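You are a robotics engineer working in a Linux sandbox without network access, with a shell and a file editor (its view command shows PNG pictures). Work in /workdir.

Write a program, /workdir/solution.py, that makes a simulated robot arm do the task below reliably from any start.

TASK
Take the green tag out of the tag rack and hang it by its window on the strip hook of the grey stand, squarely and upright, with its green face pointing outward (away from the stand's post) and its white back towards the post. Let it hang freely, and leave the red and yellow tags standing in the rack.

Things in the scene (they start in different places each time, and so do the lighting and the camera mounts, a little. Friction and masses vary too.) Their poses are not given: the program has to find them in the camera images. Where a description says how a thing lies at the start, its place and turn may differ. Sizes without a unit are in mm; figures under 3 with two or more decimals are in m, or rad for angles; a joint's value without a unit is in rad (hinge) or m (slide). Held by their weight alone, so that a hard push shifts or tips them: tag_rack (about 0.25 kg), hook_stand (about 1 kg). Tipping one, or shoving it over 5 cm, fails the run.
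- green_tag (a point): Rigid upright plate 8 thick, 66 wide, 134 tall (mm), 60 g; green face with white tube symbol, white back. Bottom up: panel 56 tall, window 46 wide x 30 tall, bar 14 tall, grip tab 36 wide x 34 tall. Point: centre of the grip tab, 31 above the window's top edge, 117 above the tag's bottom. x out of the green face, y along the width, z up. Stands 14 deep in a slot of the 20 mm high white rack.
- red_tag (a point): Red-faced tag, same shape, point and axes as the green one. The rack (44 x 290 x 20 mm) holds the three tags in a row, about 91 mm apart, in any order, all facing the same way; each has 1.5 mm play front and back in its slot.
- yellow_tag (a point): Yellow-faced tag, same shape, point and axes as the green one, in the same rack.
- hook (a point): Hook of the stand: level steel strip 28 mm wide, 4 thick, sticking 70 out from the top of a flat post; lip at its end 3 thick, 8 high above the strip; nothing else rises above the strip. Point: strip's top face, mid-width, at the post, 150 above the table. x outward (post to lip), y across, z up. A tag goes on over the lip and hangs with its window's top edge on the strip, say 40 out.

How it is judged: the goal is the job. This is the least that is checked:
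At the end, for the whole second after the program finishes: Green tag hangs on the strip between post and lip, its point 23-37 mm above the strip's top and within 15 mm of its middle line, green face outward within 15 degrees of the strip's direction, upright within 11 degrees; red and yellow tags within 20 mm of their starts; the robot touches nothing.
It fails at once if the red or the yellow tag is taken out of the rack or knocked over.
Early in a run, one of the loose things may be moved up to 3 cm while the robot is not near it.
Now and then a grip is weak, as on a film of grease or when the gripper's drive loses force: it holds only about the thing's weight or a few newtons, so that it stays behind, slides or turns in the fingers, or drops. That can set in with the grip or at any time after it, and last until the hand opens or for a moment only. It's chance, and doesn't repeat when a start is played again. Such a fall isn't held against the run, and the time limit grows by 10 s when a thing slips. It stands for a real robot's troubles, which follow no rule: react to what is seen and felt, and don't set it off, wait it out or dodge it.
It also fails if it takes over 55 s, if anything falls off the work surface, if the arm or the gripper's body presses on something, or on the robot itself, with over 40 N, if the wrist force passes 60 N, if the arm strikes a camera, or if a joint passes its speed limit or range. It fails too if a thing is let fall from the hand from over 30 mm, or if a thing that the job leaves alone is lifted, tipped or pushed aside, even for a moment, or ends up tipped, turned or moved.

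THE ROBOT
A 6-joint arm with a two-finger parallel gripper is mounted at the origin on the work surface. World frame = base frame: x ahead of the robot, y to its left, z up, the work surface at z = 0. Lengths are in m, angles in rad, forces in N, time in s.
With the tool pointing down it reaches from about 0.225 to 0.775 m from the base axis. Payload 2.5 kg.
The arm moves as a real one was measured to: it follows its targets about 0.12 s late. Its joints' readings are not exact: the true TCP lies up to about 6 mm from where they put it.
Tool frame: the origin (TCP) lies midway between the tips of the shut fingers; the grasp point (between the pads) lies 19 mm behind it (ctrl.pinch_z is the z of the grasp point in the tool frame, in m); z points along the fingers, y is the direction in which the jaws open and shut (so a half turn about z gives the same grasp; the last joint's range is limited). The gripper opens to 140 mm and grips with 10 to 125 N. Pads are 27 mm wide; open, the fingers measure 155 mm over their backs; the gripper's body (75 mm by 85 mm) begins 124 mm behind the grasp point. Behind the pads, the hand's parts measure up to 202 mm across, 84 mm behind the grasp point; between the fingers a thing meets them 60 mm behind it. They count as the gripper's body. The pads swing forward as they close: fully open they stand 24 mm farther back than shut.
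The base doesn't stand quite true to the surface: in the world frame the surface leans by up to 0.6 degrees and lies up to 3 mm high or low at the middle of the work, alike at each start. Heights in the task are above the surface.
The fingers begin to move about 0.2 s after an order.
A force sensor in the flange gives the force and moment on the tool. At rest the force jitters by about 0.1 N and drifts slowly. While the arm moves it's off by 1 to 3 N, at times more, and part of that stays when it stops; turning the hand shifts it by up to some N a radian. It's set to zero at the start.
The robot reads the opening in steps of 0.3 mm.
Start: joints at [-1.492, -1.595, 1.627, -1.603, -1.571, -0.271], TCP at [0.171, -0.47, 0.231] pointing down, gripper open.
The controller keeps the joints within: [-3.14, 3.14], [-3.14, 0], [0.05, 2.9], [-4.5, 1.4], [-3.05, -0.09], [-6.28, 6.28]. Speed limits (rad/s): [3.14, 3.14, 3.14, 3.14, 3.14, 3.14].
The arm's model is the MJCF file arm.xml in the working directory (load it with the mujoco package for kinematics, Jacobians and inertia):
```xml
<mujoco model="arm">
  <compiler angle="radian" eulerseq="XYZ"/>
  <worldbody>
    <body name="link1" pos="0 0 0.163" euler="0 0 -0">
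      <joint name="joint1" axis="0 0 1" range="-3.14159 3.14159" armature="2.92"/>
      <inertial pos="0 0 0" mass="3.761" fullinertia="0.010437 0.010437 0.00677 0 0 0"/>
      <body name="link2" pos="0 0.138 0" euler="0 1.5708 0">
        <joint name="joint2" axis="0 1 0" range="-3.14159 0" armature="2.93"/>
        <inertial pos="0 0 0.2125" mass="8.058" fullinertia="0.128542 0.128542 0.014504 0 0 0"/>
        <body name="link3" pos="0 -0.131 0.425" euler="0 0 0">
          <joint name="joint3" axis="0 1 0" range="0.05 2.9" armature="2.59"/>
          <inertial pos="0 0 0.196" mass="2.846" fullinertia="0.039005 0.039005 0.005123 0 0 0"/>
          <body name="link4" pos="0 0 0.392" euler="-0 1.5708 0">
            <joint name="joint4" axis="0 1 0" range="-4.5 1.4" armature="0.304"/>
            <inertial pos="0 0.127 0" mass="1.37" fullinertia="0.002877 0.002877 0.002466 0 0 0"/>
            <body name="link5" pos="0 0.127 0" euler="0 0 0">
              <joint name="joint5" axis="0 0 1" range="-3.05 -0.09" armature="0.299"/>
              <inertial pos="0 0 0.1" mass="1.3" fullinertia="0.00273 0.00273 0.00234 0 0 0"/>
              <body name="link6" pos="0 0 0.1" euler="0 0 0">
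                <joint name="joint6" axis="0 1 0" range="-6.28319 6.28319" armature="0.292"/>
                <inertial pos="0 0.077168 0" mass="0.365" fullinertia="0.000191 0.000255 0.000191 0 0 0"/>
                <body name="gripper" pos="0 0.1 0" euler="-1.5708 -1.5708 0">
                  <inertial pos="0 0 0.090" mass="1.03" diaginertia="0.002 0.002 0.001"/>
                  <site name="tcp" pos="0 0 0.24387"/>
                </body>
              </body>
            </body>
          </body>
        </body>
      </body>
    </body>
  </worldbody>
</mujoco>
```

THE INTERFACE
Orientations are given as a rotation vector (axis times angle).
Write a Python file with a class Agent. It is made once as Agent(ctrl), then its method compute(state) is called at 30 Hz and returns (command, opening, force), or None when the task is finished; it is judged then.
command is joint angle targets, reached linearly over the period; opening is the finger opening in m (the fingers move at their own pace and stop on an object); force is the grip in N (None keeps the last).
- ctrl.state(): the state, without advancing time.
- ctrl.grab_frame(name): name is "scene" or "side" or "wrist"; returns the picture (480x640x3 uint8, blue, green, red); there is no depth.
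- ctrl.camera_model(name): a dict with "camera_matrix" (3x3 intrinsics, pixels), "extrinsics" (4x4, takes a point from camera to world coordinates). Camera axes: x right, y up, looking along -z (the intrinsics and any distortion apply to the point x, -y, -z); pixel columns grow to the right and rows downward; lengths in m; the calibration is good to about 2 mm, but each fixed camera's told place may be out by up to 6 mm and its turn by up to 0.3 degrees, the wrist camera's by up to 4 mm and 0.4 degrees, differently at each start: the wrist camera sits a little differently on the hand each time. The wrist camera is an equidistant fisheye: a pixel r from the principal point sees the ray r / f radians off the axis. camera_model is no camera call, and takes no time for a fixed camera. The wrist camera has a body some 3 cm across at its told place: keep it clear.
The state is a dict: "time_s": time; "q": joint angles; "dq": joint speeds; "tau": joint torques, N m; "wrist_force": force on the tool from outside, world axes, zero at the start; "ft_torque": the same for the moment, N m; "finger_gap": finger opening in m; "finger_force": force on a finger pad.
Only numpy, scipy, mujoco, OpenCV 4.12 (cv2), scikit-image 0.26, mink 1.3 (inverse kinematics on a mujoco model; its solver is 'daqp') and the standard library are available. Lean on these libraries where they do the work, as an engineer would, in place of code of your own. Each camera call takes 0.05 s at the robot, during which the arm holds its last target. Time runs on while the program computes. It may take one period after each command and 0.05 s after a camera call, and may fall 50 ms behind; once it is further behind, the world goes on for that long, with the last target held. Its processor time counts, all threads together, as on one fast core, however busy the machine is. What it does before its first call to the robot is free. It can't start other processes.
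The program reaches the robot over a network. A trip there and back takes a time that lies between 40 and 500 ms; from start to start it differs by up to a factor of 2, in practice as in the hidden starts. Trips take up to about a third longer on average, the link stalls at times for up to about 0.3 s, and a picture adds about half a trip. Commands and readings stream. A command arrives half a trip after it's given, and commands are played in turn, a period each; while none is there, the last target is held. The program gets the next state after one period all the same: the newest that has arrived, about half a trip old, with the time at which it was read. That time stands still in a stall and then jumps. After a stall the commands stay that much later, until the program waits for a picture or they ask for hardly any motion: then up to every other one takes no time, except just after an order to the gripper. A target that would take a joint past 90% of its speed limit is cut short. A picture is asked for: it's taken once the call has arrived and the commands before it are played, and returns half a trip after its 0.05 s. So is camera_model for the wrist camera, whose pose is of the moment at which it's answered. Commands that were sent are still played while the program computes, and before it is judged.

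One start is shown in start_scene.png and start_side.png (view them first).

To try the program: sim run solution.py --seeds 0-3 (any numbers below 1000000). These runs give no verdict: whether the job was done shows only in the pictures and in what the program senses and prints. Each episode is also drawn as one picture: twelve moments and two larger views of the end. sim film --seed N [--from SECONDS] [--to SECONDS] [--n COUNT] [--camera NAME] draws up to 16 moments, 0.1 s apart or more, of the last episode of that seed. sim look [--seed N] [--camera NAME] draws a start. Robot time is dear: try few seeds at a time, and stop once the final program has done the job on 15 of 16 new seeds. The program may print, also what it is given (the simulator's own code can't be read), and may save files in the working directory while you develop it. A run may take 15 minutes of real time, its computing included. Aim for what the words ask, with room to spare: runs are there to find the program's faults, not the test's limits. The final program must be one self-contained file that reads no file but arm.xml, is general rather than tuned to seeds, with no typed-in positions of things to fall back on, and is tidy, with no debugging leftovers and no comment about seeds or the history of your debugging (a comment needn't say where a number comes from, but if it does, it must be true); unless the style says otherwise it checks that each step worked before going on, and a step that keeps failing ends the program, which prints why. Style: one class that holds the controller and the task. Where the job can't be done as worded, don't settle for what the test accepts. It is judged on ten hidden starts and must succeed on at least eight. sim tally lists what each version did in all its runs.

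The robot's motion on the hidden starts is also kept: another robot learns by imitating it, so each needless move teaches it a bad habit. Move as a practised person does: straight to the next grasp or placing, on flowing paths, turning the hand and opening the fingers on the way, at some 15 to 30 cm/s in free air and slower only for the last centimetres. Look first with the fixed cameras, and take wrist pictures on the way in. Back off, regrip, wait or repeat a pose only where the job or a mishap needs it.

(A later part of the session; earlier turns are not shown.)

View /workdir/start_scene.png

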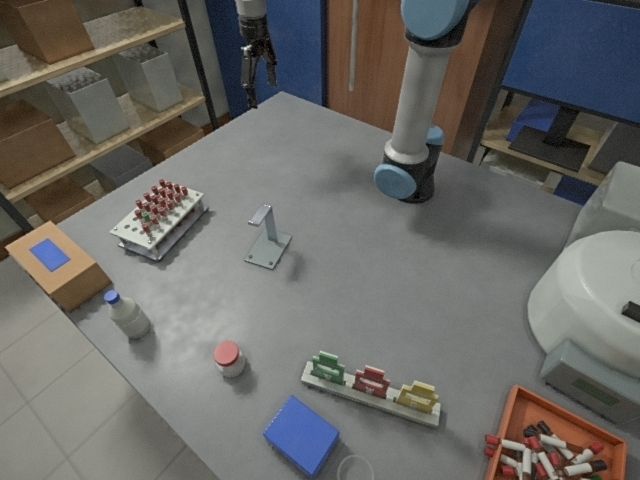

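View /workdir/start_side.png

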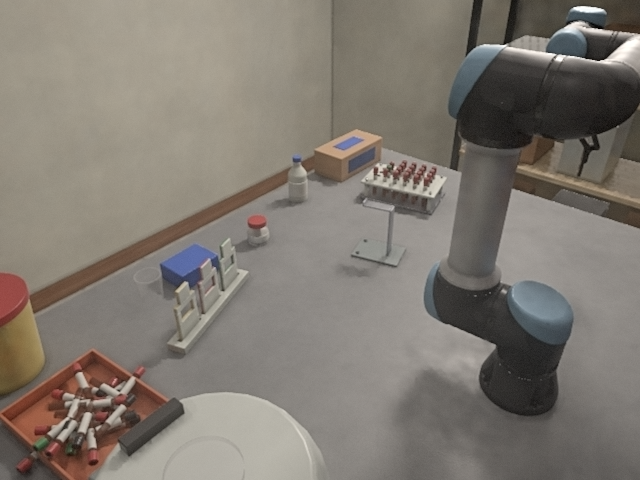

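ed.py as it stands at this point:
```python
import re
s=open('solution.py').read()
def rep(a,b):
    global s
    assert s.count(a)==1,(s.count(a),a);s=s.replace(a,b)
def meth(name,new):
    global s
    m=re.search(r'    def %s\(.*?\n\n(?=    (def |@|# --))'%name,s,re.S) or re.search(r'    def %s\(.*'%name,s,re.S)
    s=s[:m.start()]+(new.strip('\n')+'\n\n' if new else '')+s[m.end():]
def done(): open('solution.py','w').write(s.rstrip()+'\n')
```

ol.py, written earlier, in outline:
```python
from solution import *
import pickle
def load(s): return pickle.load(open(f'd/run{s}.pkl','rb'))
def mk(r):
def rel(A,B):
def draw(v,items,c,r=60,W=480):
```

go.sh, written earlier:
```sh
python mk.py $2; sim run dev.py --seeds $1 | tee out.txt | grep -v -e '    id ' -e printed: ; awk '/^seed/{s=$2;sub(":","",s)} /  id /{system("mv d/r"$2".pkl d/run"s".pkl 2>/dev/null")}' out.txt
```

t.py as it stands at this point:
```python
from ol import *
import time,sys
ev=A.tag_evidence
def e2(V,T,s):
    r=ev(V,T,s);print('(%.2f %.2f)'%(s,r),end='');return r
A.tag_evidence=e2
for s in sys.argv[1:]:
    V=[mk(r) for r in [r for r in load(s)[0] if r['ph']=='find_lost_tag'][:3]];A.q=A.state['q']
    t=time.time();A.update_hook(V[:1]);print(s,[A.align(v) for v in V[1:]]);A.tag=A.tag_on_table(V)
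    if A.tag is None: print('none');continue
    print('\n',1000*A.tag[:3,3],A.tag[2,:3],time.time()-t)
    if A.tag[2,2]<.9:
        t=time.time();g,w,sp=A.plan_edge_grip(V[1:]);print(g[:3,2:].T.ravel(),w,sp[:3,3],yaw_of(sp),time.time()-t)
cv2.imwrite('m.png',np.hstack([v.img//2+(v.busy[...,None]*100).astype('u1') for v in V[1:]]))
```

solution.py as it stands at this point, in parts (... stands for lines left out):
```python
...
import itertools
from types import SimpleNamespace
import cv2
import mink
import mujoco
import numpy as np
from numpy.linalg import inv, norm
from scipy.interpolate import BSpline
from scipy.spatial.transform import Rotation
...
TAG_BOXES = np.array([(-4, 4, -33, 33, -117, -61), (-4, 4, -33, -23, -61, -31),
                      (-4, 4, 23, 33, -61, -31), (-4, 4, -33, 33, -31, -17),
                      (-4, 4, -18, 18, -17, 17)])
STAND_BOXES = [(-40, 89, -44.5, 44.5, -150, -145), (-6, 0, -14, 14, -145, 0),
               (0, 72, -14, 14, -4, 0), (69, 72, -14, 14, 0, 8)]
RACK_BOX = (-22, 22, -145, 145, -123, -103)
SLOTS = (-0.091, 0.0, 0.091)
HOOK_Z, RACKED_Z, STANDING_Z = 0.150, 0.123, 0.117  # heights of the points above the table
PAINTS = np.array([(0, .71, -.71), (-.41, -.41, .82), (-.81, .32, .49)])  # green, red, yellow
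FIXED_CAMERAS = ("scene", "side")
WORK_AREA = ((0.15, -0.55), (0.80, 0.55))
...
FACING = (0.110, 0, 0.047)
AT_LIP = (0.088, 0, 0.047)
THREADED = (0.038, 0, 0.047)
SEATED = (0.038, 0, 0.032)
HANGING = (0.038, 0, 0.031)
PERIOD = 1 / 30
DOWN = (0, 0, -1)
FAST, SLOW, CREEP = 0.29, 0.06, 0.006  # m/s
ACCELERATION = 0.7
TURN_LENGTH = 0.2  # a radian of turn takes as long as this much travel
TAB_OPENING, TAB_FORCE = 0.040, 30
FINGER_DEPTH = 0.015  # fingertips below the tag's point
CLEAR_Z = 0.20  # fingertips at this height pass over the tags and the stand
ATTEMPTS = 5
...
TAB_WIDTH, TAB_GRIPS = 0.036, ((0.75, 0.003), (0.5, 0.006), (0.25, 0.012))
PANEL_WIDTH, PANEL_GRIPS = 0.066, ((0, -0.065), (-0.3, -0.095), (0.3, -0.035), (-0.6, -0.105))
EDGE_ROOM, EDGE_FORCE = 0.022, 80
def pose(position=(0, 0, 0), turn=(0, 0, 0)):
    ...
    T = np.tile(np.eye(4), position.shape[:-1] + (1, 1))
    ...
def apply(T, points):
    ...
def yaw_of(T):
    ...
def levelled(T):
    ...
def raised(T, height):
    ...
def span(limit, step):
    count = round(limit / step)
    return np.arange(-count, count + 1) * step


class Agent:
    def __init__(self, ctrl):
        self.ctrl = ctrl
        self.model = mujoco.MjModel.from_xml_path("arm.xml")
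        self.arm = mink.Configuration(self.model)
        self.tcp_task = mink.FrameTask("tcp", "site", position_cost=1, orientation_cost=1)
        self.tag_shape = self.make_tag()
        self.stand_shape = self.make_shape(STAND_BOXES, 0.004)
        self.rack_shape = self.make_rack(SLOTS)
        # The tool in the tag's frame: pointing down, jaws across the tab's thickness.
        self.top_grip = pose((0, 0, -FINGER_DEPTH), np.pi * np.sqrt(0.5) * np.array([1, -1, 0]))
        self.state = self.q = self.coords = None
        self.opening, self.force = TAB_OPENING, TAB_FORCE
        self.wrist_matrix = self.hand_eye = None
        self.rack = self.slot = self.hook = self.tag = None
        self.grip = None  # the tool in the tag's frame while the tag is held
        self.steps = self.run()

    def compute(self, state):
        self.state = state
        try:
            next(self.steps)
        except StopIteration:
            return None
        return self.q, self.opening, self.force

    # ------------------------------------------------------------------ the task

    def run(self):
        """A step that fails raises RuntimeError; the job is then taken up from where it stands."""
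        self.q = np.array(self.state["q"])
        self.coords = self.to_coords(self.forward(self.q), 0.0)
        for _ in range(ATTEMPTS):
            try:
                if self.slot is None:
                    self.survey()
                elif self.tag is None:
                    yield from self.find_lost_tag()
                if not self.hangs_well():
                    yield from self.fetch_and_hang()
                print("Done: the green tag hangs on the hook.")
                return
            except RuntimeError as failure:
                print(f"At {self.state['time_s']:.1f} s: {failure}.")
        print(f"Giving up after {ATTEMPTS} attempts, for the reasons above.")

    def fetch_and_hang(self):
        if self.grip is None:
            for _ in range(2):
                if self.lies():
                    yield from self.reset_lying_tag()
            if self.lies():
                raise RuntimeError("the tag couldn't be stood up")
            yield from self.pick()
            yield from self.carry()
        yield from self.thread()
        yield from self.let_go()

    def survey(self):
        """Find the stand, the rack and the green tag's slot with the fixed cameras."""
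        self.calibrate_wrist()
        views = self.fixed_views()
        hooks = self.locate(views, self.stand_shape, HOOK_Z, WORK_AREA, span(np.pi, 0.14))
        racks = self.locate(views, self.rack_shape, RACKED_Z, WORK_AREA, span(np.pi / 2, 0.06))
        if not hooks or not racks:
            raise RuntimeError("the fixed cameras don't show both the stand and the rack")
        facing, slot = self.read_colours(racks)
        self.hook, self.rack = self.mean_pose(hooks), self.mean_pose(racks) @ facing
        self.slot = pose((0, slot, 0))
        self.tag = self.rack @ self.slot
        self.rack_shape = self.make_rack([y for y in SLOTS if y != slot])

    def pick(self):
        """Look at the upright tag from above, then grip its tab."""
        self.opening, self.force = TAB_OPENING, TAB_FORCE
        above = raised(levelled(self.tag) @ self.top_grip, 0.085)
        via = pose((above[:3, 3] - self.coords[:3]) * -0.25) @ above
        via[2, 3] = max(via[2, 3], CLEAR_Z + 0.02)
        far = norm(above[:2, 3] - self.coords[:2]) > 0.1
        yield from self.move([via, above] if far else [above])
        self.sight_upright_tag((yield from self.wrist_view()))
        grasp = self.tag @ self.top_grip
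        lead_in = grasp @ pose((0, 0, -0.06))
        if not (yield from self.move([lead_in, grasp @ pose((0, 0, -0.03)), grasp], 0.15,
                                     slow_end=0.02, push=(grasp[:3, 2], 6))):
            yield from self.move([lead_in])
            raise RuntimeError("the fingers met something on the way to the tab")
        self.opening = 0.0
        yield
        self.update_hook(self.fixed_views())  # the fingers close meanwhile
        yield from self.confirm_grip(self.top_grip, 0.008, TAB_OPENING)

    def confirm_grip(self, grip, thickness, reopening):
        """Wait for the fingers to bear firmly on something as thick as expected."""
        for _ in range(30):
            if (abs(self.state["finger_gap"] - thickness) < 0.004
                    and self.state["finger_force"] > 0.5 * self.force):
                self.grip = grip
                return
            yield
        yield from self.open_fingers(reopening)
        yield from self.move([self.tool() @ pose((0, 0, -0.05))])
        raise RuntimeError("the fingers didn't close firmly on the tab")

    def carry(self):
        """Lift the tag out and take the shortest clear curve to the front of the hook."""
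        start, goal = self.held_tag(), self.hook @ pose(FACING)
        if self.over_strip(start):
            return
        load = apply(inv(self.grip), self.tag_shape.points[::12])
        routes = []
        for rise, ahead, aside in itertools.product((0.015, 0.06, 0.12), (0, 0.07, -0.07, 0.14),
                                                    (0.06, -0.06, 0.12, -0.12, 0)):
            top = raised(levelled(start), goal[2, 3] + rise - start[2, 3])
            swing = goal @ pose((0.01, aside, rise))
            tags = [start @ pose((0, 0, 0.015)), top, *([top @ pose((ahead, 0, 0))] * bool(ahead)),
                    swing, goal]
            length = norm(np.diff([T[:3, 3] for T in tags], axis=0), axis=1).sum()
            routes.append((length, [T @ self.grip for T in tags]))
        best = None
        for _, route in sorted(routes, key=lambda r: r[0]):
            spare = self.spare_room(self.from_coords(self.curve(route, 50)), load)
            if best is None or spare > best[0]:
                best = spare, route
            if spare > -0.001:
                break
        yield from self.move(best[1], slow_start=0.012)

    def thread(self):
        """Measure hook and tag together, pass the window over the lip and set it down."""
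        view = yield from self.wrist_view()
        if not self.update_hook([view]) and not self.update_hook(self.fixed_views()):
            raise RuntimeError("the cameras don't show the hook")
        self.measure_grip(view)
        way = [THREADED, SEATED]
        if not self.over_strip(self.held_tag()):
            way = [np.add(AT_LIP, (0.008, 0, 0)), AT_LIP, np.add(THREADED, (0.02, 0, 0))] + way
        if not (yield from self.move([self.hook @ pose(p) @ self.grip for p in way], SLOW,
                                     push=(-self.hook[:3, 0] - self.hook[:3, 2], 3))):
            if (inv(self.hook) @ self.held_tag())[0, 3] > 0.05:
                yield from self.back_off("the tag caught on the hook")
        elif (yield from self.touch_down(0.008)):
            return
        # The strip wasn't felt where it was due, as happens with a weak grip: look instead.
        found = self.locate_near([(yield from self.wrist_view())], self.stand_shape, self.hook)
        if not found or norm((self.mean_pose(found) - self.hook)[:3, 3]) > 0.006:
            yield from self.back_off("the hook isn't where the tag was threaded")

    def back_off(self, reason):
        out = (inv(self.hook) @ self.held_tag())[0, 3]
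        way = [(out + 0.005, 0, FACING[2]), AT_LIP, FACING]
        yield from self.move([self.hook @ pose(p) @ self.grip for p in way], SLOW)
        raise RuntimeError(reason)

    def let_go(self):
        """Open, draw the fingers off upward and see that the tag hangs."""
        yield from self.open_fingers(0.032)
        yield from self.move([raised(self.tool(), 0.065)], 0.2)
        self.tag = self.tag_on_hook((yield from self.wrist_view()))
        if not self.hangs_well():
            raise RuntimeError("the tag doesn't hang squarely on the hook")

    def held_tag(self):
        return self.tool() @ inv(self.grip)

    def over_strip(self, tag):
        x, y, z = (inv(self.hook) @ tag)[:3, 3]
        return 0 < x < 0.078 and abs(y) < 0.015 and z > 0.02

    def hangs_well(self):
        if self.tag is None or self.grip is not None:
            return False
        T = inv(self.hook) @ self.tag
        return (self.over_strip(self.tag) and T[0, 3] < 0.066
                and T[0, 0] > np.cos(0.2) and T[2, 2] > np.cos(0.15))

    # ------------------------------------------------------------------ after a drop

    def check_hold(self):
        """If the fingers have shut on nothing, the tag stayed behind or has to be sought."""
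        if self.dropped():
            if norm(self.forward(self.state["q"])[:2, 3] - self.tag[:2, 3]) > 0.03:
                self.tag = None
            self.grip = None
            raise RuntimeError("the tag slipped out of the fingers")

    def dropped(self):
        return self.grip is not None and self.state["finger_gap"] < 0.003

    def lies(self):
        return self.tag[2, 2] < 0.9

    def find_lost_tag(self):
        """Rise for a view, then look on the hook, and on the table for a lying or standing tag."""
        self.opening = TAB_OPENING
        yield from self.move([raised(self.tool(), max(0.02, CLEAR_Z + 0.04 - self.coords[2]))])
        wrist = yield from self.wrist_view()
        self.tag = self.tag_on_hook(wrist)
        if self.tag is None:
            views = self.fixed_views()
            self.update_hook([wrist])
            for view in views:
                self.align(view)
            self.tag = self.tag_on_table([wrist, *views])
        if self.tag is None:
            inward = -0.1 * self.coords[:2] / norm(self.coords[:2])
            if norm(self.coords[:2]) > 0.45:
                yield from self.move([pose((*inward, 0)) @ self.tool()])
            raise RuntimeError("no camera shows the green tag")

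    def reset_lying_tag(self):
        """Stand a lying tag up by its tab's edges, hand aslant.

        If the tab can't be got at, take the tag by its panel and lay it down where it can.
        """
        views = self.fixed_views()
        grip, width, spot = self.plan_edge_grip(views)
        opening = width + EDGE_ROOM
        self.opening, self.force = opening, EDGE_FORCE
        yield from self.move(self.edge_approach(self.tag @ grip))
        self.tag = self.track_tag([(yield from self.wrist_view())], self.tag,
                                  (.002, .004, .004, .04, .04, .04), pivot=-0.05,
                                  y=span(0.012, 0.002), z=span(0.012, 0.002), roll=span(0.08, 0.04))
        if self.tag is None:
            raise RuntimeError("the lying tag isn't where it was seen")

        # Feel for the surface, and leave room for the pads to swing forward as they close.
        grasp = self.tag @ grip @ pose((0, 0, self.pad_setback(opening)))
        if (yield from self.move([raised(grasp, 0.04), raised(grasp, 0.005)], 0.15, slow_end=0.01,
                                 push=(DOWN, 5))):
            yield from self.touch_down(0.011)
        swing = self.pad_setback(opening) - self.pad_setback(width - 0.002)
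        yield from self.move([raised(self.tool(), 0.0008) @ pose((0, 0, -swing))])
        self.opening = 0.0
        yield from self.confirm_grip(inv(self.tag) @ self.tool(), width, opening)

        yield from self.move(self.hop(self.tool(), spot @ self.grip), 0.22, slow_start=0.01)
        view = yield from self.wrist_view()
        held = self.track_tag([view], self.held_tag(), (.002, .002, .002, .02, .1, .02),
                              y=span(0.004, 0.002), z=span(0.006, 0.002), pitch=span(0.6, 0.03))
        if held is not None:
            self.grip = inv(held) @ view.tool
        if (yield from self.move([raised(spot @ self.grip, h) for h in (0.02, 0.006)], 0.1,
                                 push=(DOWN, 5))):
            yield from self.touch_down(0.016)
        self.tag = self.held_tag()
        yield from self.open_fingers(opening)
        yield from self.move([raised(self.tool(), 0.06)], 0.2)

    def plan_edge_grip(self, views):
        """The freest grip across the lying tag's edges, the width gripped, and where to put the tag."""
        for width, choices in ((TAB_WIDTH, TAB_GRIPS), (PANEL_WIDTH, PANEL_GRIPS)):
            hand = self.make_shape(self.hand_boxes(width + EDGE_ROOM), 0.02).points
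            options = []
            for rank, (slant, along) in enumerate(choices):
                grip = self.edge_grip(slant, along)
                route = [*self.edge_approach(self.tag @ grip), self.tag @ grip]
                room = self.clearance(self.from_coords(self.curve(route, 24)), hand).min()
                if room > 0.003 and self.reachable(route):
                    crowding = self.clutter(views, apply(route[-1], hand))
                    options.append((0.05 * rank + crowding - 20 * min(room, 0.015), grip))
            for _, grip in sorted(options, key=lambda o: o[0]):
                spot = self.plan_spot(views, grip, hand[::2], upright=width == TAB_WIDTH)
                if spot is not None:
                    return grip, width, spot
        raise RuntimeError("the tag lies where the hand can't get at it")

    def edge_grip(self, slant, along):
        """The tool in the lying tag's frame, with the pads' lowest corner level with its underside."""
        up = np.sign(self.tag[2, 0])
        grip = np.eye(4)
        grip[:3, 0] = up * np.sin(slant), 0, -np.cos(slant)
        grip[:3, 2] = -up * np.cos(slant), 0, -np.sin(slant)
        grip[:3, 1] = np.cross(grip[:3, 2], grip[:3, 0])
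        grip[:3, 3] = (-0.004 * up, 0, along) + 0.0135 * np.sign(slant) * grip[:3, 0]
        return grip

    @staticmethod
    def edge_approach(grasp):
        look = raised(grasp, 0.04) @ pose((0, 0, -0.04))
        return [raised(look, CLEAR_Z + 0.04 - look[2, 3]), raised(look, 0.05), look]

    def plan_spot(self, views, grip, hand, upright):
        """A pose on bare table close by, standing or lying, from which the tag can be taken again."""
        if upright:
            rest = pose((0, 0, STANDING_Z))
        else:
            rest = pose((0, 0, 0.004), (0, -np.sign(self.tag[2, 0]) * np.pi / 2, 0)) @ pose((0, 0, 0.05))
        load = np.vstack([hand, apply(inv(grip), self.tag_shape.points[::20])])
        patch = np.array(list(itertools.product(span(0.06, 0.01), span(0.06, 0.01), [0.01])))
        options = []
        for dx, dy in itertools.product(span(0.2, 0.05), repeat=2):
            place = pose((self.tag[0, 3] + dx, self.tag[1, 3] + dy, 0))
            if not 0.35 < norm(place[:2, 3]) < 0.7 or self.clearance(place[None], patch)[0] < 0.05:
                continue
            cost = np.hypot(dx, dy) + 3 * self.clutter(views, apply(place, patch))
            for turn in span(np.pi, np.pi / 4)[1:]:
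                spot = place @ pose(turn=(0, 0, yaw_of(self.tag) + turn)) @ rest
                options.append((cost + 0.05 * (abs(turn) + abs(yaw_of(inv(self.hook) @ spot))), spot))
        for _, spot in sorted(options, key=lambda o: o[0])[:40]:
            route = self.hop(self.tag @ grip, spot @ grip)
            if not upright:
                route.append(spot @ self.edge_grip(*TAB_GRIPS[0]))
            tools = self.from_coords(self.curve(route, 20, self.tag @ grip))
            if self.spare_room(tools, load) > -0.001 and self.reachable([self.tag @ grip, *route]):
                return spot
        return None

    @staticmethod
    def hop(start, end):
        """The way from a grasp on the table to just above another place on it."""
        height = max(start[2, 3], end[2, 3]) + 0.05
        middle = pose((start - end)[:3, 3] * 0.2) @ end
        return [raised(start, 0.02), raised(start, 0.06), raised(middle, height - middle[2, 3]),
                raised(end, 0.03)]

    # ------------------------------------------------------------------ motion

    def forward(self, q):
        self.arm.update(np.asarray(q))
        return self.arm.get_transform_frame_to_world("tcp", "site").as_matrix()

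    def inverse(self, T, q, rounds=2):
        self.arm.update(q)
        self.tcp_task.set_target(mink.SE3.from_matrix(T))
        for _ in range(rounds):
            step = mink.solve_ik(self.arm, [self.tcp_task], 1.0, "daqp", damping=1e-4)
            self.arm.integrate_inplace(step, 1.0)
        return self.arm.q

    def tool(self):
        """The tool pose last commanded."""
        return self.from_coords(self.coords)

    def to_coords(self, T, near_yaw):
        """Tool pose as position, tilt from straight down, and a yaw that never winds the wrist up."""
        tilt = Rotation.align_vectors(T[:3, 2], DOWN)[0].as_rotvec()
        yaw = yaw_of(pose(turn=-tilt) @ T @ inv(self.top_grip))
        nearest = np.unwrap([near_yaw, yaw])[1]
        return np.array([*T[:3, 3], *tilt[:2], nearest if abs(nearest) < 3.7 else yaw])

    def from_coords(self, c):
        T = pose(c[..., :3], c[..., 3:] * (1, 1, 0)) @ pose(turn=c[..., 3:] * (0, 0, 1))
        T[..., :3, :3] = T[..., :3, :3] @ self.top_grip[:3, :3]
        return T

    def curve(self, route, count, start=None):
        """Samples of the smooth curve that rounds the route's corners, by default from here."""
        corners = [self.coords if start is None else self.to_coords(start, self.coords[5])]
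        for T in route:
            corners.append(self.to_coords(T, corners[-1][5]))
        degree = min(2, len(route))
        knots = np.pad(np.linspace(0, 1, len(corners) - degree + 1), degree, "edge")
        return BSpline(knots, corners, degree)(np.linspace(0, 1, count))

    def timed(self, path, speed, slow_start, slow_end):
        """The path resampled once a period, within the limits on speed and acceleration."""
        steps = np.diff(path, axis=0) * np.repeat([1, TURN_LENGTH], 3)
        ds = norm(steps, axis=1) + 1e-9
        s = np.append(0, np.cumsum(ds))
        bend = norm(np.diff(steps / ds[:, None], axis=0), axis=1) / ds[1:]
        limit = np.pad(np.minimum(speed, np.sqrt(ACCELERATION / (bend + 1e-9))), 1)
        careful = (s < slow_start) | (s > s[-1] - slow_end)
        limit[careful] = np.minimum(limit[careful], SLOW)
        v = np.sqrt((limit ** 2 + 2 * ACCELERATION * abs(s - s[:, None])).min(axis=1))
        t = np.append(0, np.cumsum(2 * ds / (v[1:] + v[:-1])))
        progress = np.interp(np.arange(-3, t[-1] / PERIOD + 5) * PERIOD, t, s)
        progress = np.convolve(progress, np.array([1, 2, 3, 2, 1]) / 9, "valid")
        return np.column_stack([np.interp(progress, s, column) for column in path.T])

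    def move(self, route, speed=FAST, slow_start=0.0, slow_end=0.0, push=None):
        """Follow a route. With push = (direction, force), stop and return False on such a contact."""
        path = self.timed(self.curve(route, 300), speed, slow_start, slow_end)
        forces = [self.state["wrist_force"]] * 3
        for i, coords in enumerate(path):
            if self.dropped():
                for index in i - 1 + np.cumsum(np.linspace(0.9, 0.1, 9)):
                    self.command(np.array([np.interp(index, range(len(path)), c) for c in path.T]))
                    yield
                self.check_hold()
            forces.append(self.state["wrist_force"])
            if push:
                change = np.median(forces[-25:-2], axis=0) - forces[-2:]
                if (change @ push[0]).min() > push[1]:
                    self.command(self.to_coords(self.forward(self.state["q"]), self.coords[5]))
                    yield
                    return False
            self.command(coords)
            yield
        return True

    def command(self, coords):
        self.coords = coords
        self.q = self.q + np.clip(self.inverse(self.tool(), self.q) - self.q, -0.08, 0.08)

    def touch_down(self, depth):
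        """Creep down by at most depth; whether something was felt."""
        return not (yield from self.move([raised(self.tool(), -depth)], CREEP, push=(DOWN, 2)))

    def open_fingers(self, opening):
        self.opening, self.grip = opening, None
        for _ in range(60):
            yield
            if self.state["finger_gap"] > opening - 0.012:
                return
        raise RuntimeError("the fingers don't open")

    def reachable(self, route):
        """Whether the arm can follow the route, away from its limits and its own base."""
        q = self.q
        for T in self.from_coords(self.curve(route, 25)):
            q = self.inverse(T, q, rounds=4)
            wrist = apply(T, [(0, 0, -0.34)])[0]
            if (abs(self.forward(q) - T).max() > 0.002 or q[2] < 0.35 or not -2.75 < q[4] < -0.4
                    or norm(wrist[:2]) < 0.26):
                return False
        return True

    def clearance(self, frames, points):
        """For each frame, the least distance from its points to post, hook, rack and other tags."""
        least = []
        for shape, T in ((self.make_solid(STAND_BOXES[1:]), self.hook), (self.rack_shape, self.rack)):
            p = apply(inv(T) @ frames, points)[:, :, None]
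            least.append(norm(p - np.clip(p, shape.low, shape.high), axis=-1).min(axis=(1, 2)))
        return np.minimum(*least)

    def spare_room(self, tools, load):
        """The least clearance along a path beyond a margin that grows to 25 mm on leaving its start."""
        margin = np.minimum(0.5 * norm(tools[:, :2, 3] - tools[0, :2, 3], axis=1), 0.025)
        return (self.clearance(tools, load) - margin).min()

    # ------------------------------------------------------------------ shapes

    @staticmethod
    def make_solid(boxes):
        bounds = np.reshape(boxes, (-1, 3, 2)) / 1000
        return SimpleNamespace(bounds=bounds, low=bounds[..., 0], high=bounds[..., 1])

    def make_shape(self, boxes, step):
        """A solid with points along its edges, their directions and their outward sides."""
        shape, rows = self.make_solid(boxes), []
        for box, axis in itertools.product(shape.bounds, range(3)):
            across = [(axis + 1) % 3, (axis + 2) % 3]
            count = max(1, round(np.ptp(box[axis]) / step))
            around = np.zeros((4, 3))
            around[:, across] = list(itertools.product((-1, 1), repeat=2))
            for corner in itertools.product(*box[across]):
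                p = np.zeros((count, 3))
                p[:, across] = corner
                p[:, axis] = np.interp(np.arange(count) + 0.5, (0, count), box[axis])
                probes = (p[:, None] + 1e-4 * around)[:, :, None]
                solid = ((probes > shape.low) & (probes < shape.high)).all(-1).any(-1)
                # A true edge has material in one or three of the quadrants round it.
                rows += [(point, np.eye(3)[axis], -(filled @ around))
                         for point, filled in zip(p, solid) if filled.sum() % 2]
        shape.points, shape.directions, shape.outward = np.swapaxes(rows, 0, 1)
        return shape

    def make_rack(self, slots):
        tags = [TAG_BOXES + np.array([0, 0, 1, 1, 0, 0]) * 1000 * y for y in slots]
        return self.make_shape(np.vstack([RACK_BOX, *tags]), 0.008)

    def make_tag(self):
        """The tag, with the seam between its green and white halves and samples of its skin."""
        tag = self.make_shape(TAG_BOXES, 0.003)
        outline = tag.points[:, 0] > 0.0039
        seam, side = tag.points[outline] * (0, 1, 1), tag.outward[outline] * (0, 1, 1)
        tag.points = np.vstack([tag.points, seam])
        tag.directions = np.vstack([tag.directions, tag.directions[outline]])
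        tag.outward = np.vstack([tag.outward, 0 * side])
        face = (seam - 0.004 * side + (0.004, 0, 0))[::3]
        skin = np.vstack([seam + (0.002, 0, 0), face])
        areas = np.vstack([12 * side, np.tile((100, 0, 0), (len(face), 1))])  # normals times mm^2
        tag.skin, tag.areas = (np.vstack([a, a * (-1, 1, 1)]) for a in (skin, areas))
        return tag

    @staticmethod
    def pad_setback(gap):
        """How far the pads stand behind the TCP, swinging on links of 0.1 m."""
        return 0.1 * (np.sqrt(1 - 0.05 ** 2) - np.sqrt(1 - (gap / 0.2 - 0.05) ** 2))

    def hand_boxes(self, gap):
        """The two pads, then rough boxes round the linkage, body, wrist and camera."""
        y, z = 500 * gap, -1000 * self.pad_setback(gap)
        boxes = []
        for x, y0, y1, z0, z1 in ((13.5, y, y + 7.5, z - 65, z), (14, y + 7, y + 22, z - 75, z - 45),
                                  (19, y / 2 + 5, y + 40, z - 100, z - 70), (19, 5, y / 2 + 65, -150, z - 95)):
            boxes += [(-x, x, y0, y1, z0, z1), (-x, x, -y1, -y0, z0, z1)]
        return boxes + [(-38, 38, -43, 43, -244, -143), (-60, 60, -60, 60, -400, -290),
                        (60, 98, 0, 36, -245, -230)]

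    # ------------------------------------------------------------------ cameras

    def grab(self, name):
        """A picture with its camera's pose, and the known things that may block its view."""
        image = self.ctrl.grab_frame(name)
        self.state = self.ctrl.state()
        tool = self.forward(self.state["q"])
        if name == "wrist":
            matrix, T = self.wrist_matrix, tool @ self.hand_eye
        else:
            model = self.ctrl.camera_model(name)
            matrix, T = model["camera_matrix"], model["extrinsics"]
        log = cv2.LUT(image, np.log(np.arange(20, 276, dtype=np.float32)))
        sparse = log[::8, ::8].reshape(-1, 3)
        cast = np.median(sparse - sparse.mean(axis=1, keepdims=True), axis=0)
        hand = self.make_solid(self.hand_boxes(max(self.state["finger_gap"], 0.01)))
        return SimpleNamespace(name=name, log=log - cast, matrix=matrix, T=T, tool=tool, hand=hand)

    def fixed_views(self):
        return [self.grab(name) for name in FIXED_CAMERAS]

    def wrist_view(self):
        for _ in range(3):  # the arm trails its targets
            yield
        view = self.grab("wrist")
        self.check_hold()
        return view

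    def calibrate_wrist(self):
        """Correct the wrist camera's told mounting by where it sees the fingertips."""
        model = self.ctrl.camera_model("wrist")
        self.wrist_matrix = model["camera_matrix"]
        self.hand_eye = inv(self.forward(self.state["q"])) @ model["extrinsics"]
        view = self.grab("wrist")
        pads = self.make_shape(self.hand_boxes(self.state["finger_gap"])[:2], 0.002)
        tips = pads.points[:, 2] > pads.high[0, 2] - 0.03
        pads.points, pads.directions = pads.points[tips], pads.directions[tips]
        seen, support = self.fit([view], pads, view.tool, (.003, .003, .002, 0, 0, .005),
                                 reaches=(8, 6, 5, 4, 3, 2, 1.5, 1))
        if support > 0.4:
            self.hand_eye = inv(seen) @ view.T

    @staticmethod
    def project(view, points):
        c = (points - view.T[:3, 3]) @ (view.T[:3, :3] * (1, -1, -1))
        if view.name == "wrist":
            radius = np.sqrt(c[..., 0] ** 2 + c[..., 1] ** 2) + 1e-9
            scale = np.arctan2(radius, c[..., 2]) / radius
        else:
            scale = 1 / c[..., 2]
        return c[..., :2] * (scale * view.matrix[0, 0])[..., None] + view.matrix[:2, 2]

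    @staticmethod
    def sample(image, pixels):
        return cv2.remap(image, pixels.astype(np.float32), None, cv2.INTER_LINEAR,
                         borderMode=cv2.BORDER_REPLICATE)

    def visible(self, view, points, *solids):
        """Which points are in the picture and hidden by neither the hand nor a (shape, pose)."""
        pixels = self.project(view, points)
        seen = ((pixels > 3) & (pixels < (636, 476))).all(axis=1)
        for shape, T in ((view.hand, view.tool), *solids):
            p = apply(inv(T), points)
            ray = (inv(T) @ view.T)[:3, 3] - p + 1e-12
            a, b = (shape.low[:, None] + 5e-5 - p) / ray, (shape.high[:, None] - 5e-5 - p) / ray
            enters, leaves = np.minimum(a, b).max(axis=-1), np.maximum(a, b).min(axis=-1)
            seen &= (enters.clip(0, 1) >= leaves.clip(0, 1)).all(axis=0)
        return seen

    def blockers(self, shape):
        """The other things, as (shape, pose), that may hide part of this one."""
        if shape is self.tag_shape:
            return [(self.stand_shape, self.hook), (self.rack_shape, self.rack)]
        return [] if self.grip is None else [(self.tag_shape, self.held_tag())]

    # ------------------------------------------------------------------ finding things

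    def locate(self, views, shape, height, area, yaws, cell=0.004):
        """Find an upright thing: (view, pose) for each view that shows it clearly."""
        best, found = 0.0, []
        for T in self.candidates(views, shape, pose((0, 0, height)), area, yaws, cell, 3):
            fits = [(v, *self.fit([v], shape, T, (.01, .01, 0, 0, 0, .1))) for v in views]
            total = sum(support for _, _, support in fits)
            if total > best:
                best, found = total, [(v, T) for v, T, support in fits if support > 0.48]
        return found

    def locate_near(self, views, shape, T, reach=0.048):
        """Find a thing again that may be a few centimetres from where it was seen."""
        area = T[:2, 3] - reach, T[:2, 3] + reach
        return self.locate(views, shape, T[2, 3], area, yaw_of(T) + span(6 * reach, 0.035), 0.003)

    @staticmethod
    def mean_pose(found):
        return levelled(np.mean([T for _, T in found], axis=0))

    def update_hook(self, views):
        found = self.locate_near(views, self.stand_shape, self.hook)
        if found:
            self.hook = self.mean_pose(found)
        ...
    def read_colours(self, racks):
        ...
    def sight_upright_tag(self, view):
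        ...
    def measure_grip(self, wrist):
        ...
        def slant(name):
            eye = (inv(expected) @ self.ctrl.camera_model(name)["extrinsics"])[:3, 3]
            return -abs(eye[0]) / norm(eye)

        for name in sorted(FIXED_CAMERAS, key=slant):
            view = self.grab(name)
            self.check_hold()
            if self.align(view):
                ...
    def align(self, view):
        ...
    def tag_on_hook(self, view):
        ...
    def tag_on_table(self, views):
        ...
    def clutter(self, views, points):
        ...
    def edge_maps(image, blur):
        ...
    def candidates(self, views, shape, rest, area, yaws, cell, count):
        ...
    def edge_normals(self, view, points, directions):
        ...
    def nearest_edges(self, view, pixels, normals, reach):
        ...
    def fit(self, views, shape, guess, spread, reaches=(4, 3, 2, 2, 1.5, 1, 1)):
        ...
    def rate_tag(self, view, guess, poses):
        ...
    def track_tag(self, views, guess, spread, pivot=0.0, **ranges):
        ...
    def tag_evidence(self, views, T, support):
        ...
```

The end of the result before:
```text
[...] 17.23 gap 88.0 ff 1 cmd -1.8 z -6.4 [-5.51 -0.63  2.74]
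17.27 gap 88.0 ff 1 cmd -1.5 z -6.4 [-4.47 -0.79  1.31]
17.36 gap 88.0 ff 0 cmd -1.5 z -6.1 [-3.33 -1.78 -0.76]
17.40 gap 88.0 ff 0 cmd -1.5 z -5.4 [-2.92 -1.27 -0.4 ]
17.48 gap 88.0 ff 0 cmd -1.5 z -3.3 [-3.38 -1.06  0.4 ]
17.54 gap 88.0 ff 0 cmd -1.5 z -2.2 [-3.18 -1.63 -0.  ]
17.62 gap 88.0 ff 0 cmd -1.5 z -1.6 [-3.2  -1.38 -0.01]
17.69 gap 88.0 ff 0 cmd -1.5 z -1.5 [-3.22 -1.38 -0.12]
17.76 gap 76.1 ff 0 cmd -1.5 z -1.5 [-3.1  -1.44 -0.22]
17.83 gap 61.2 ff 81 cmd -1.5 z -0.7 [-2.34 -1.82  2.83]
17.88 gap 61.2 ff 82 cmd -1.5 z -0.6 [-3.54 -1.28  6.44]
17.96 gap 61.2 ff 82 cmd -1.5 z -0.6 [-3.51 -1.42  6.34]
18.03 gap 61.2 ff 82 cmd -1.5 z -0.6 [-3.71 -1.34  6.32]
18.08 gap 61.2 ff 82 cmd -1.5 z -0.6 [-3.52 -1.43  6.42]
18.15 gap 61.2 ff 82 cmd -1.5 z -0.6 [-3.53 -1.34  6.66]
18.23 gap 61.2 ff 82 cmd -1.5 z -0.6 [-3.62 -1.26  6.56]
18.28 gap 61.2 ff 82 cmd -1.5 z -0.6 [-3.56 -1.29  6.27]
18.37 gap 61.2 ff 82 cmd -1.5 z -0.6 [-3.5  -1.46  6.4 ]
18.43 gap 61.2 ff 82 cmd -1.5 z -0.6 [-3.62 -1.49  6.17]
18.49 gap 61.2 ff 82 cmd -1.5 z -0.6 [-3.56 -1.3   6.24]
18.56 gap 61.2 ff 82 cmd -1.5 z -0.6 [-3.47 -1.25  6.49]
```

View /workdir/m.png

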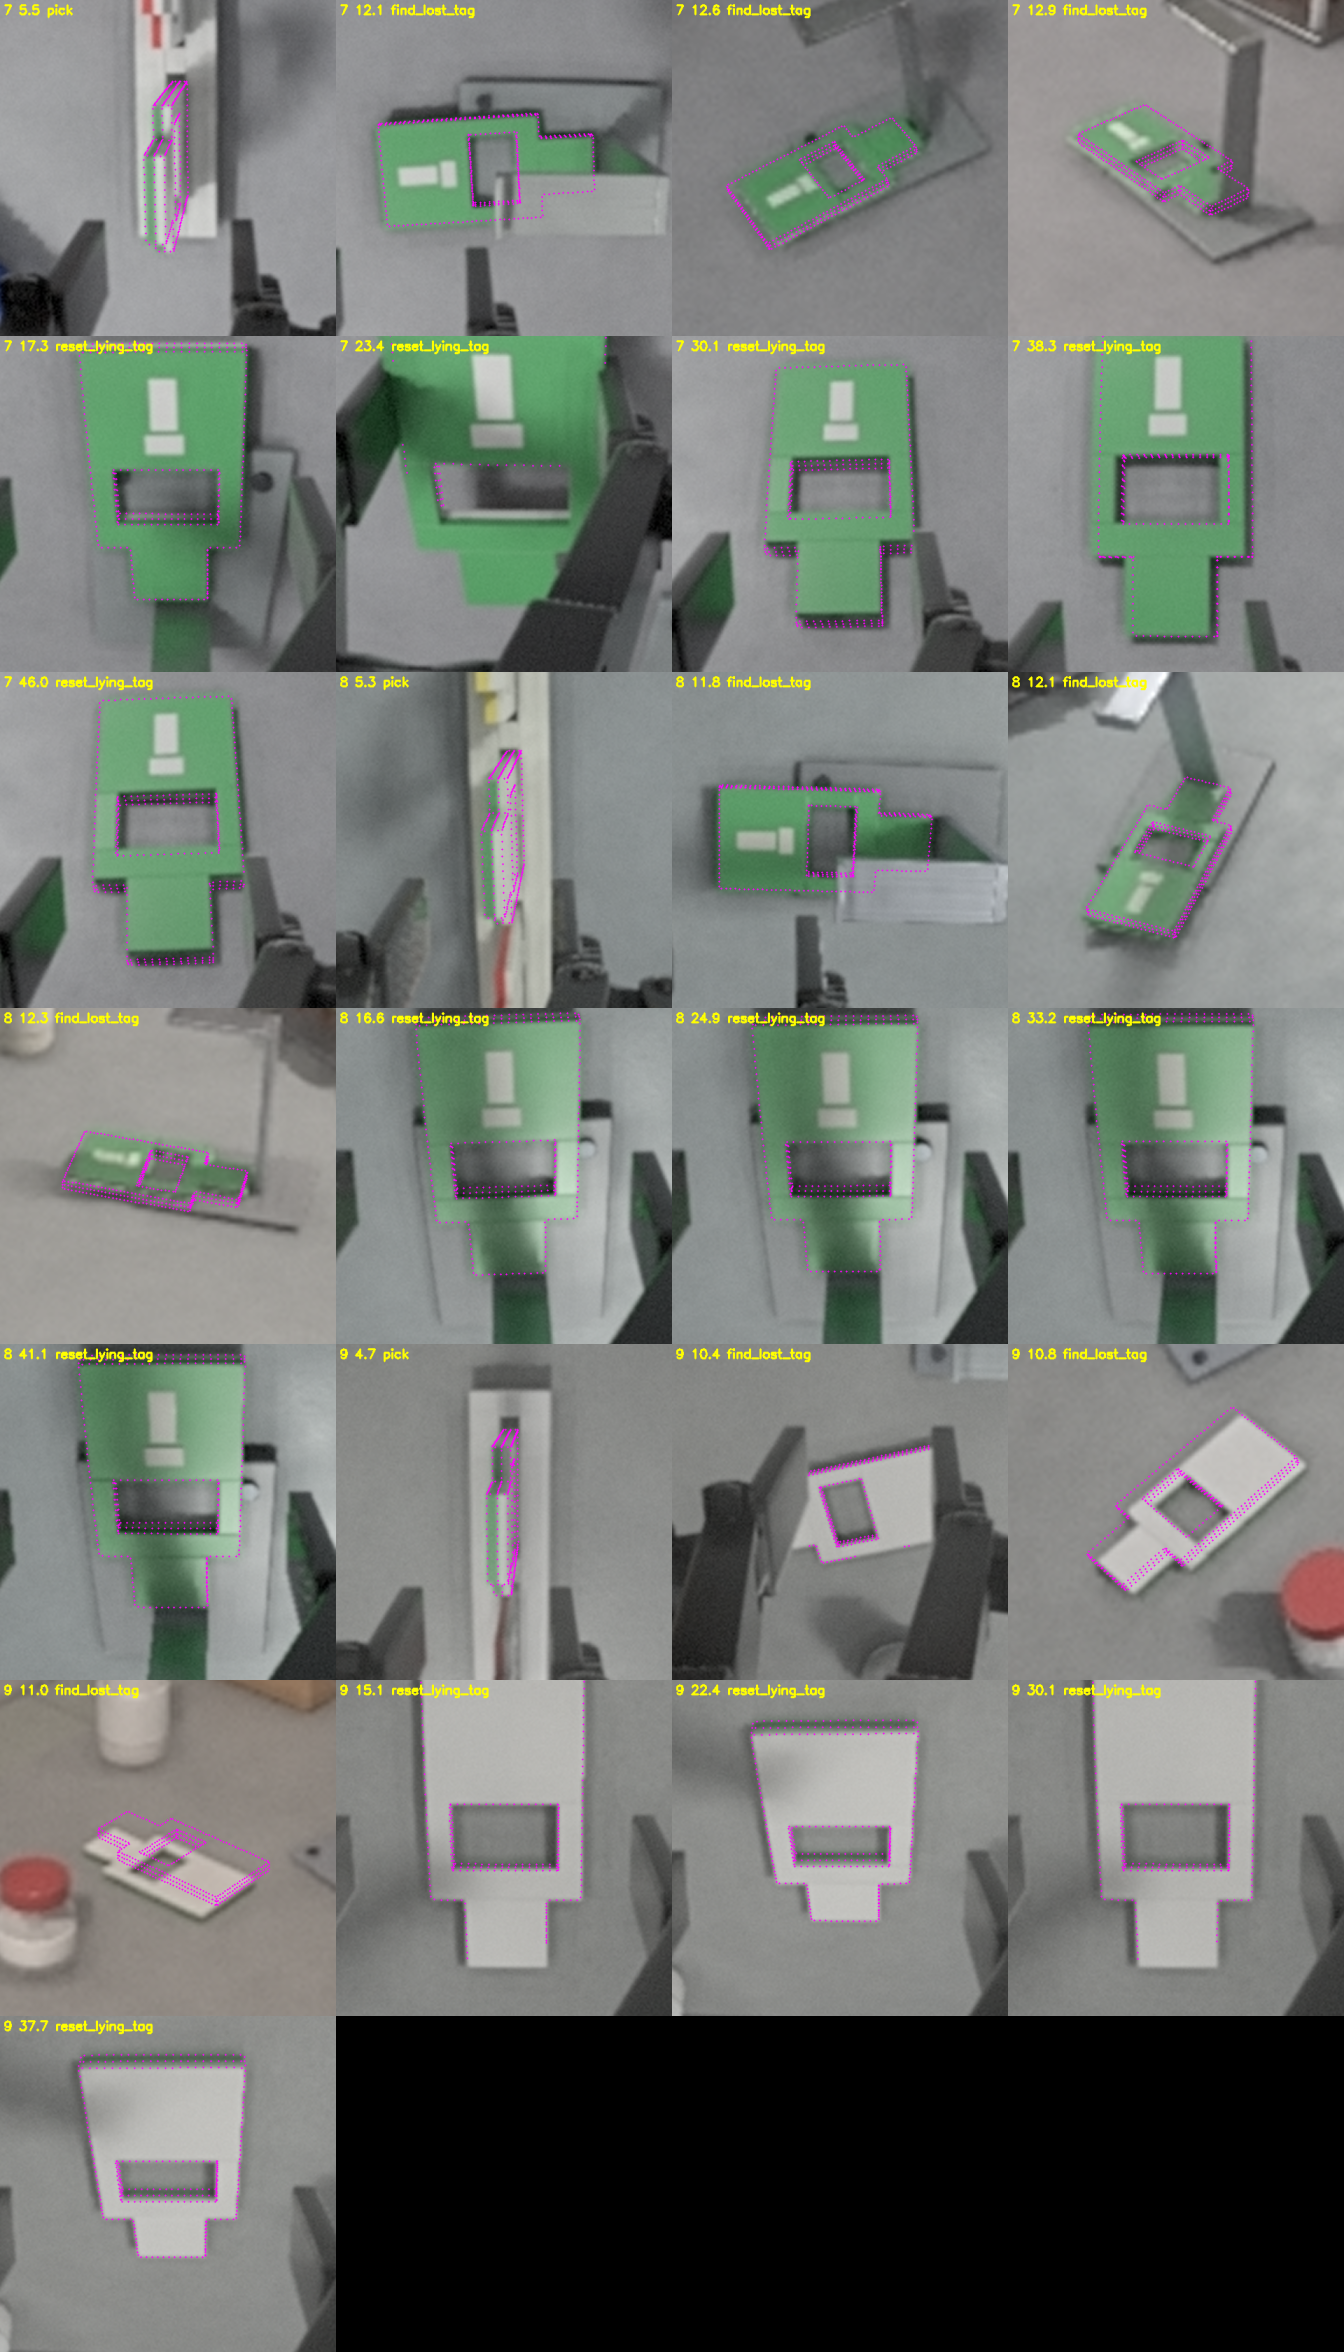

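```bash
cd /workdir; python - <<'E'
from ed import *
rep('''            if (abs(self.state["finger_gap"] - thickness) < 0.004
''','''            # The fingers give a little under load.
            if (abs(self.state["finger_gap"] + 6e-5 * self.force - thickness) < 0.0035
''')
rep("0.022, 80","0.022, 60")
rep("seam - 0.004 * side","seam - 0.0015 * side")
rep('''        view = yield from self.wrist_view()
        held = self.track_tag([view], self.held_tag(), (.002, .002, .002, .02, .1, .02),
                              y=span(0.004, 0.002), z=span(0.006, 0.002), pitch=span(0.6, 0.03))
        if held is not None:
            self.grip = inv(held) @ view.tool
''','''        if width == TAB_WIDTH:  # it stands only if set down plumb, so see how it hangs
            view = yield from self.wrist_view()
            held = self.track_tag([view], self.held_tag(), (.002, .002, .002, .02, .1, .02),
                                  y=span(0.004, 0.002), z=span(0.006, 0.002), pitch=span(0.6, 0.02))
            if held is not None:
                self.grip = inv(held) @ view.tool
''')
done()
E
cat > t.py <<'E'
from ol import *
ims=[]
V=[mk(r) for r in [r for r in load(9)[0] if r['ph']=='find_lost_tag'][:3]];h0=A.hook
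print(A.update_hook(V[:1]),rel(h0,A.hook))
for v in V[1:]:
    T=v.T;print(A.align(v),1000*(v.T-T)[:3,3])
T=A.tag_on_table(V)
sheet([draw(v,[(A.stand_shape,A.hook),(A.tag_shape,T)],apply(A.hook,[(.08,0,-.1)])[0],160 if v.name=='wrist' else 75,640) for v in V],3)
E
python t.py
```

View /workdir/m.png

```text
True [  6.9  -18.76  -0.     0.     0.    -1.17]
True [ 0.99 -8.75  0.  ]
True [  5.3  -28.02   0.  ]
```

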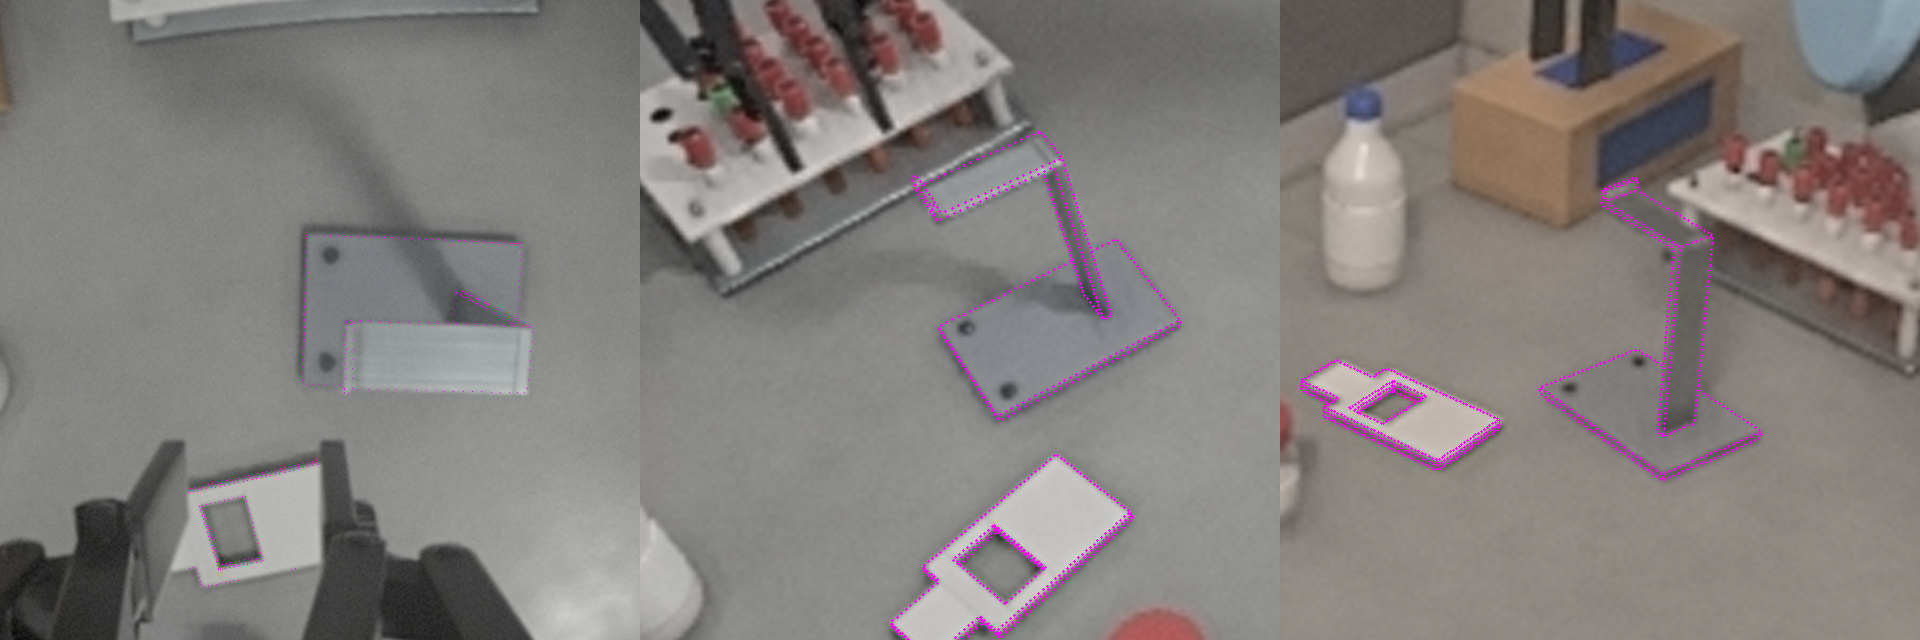

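```bash
cd /workdir; python - <<'E'
from ed import *
meth('locate_near','''
    def locate_near(self, views, shape, T):
        """Find a thing again that may be a few centimetres from where it was seen."""
        area = T[:2, 3] - 0.06, T[:2, 3] + 0.06
        return self.locate(views, shape, T[2, 3], area, yaw_of(T) + span(0.28, 0.035), 0.003)
''')
meth('mean_pose','''
    def mean_pose(found):
        """Near and steep views count for more."""
        rays = np.array([(view.T - T)[:3, 3] for view, T in found])
        weights = (rays[:, 2] / norm(rays, axis=1) ** 2) ** 2
        return levelled(np.average([T for _, T in found], axis=0, weights=weights))
''')
meth('align','''
    def align(self, found):
        """Shift fixed cameras so that their sightings of the stand lie where it is held to be."""
        for view, hook in found:
            shift = (self.hook - hook)[:3, 3]
            self.camera_shift[view.name] += shift
            view.T = pose(shift) @ view.T
        return bool(found)
''')
rep("if self.align(view):","if self.align(self.locate_near([view], self.stand_shape, self.hook)):")
rep("                self.align(view)\n","                self.align(self.locate_near([view], self.stand_shape, self.hook))\n")
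rep("        self.slot = pose((0, slot, 0))\n","        self.align(hooks)\n        self.slot = pose((0, slot, 0))\n")
rep("        self.rack = self.slot = self.hook","        self.camera_shift = {name: np.zeros(3) for name in FIXED_CAMERAS}\n        self.rack = self.slot = self.hook")
rep('model["camera_matrix"], model["extrinsics"]','model["camera_matrix"], pose(self.camera_shift[name]) @ model["extrinsics"]')
done()
E
bash go.sh 7-9 h_drop.py | grep -v near
```

```text
seed 7: ran (30.57 s, 8.82 s of it while the program computed)
  peaks (forces smoothed over 0.04 s; joint_speed as a share of its limit): {'wrist_N': 1.87, 'joint_speed': 0.34}
     fit calibrate_wrist [-2.2 -1.4 -2.2  0.  -0.  -0. ] 0.71
     tag 5.4 sight_upright_tag 1 [ 0.2 -0.5  0.  -0.   0.1 -0.2] sup 0.74 green 0.75 cpu 0.06 True
    At 8.4 s: the tag slipped out of the fingers.
     tag 9.5 sight_upright_tag 1 [-0.6 -1.  -0.  -0.   0.6 -0. ] sup 0.69 green 0.76 cpu 0.04 True
     INJECT 0.8664073556993683
    At 14.8 s: the tag slipped out of the fingers.
     tag 16.0 tag_on_hook 1 [36.2 -4.1  0.  -0.   0.6 -2.2] sup 0.27 green 0.00 cpu 0.14 False
     table None 2.2601529399999998
    At 20.1 s: no camera shows the green tag.
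     tag 21.0 tag_on_hook 1 [19.3  0.2  0.   0.1 -0.5 17.3] sup 0.23 green 0.00 cpu 0.13 False
     table None 2.2199703040000003
    At 25.1 s: no camera shows the green tag.
     tag 26.1 tag_on_hook 1 [ 5.8 -8.1  0.1  0.  -0.5  4. ] sup 0.29 green 0.00 cpu 0.14 False
     table None 2.0823084190000003
    At 26.8 s: no camera shows the green tag.
    Giving up after 5 attempts, for the reasons above.
seed 8: ran (48.05 s, 2.7 s of it while the program computed)
  peaks (forces smoothed over 0.04 s; joint_speed as a share of its limit): {'wrist_N': 21.21, 'joint_speed': 0.4}
     fit calibrate_wrist [-2.8 -1.7 -1.9 -0.   0.   0. ] 0.69
     tag 5.2 sight_upright_tag 1 [ 0.4 -1.2 -0.   0.   1.3  0.1] sup 0.47 green 0.78 cpu 0.06 True
     INJECT 0.9233443551480158
    At 10.6 s: the tag slipped out of the fingers.
     tag 11.8 tag_on_hook 1 [25.8 -7.9 -0.   0.   0.8 -0.2] sup 0.39 green -0.03 cpu 0.12 False
     table (array([ 550.2, -264.1,    8.9]), array([99.7, -7.1,  0.2])) 0.7657863350000003
     tag 16.4 reset_lying_tag 1 [ 1.   0.5 -0.3 -0.9  1.9 -2.9] sup 0.73 green 0.52 cpu 0.04 True
     contact touch_down 18.8667 [ 622.5 -230.3   -1. ]
     contact touch_down 23.0417 [ 578.2 -100.6    1.5]
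     tag 27.4 reset_lying_tag 1 [-0.8 -1.3 -1.  -0.   0.8 -1.3] sup 0.61 green 0.82 cpu 0.04 True
     contact touch_down 29.6167 [ 514.8 -133.     7.2]
     tag 33.1 reset_lying_tag 1 [-0.1 -0.5 -2.8  0.3  0.9  0.7] sup 0.64 green 0.92 cpu 0.06 True
     contact touch_down 35.1833 [ 410.4 -133.1  111.8]
     tag 38.5 sight_upright_tag 1 [ 0.1 -0.3  0.   0.  -0.4  1. ] sup 0.56 green 0.83 cpu 0.06 True
     tag 42.8 measure_grip 2 [-0.4 -0.7  0.3  0.2 -0.1  0. ] sup 0.69 green 0.79 cpu 0.10 True
     contact touch_down 45.025 [ 560.3 -264.   165.8]
     tag 46.6 tag_on_hook 1 [ 0.9  0.3 -0.   0.1  0.7 -2.9] sup 0.48 green 0.73 cpu 0.09 True
    Done: the green tag hangs on the hook.
seed 9: ran (47.88 s, 2.89 s of it while the program computed)
  peaks (forces smoothed over 0.04 s; joint_speed as a share of its limit): {'wrist_N': 16.49, 'joint_speed': 0.76}
     fit calibrate_wrist [-1.6  1.1 -1.6  0.  -0.   0. ] 0.69
     tag 4.8 sight_upright_tag 1 [ 0.3  1.7  0.   0.   0.3 -0. ] sup 0.67 green 0.75 cpu 0.06 True
     INJECT 0.6581230828745539
    At 9.4 s: the tag slipped out of the fingers.
     tag 10.4 tag_on_hook 1 [29.3  7.5 -0.   0.  -0.1 -8.7] sup 0.14 green 0.00 cpu 0.14 False
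     table (array([ 782.1, -191. ,    1.6]), array([-100. ,    1. ,   -0.7])) 0.7973470369999998
     tag 15.2 reset_lying_tag 1 [-1.8  0.7  0.2  0.   0.6 -0.5] sup 0.81 green 0.06 cpu 0.06 True
     contact touch_down 17.2583 [ 717.4 -186.4   -6.4]
     contact touch_down 21.5333 [567.2 -90.1  -0.8]
     tag 25.5 reset_lying_tag 1 [-0.4  0.3 -0.  -0.1  0.4 -0.6] sup 0.82 green 0.00 cpu 0.04 True
     contact touch_down 27.9917 [630.3 -93.6   1.5]
     tag 31.6 reset_lying_tag 1 [ 0.9  0.1 -0.3  0.  -1.5  0.1] sup 0.68 green 0.00 cpu 0.05 True
     contact touch_down 34.0917 [632.3   5.9 112.6]
     tag 37.6 sight_upright_tag 1 [-9.  -0.2  0.  -0.  -0.7  0.9] sup 0.68 green 0.79 cpu 0.05 True
     tag 42.1 measure_grip 2 [-0.  -0.2 -0.5 -0.7 -0.1  0. ] sup 0.67 green 0.75 cpu 0.10 True
     contact touch_down 44.8917 [ 617.6 -292.3  164.2]
     tag 46.4 tag_on_hook 1 [-0.7  0.4  0.1 -0.1  0.4  0.5] sup 0.55 green 0.71 cpu 0.10 True
    Done: the green tag hangs on the hook.
seed 7 drawn, picture: /workdir/pics/film_49_7.png
seed 8 drawn, picture: /workdir/pics/film_49_8.png
seed 9 drawn, picture: /workdir/pics/film_49_9.png
3 run
```

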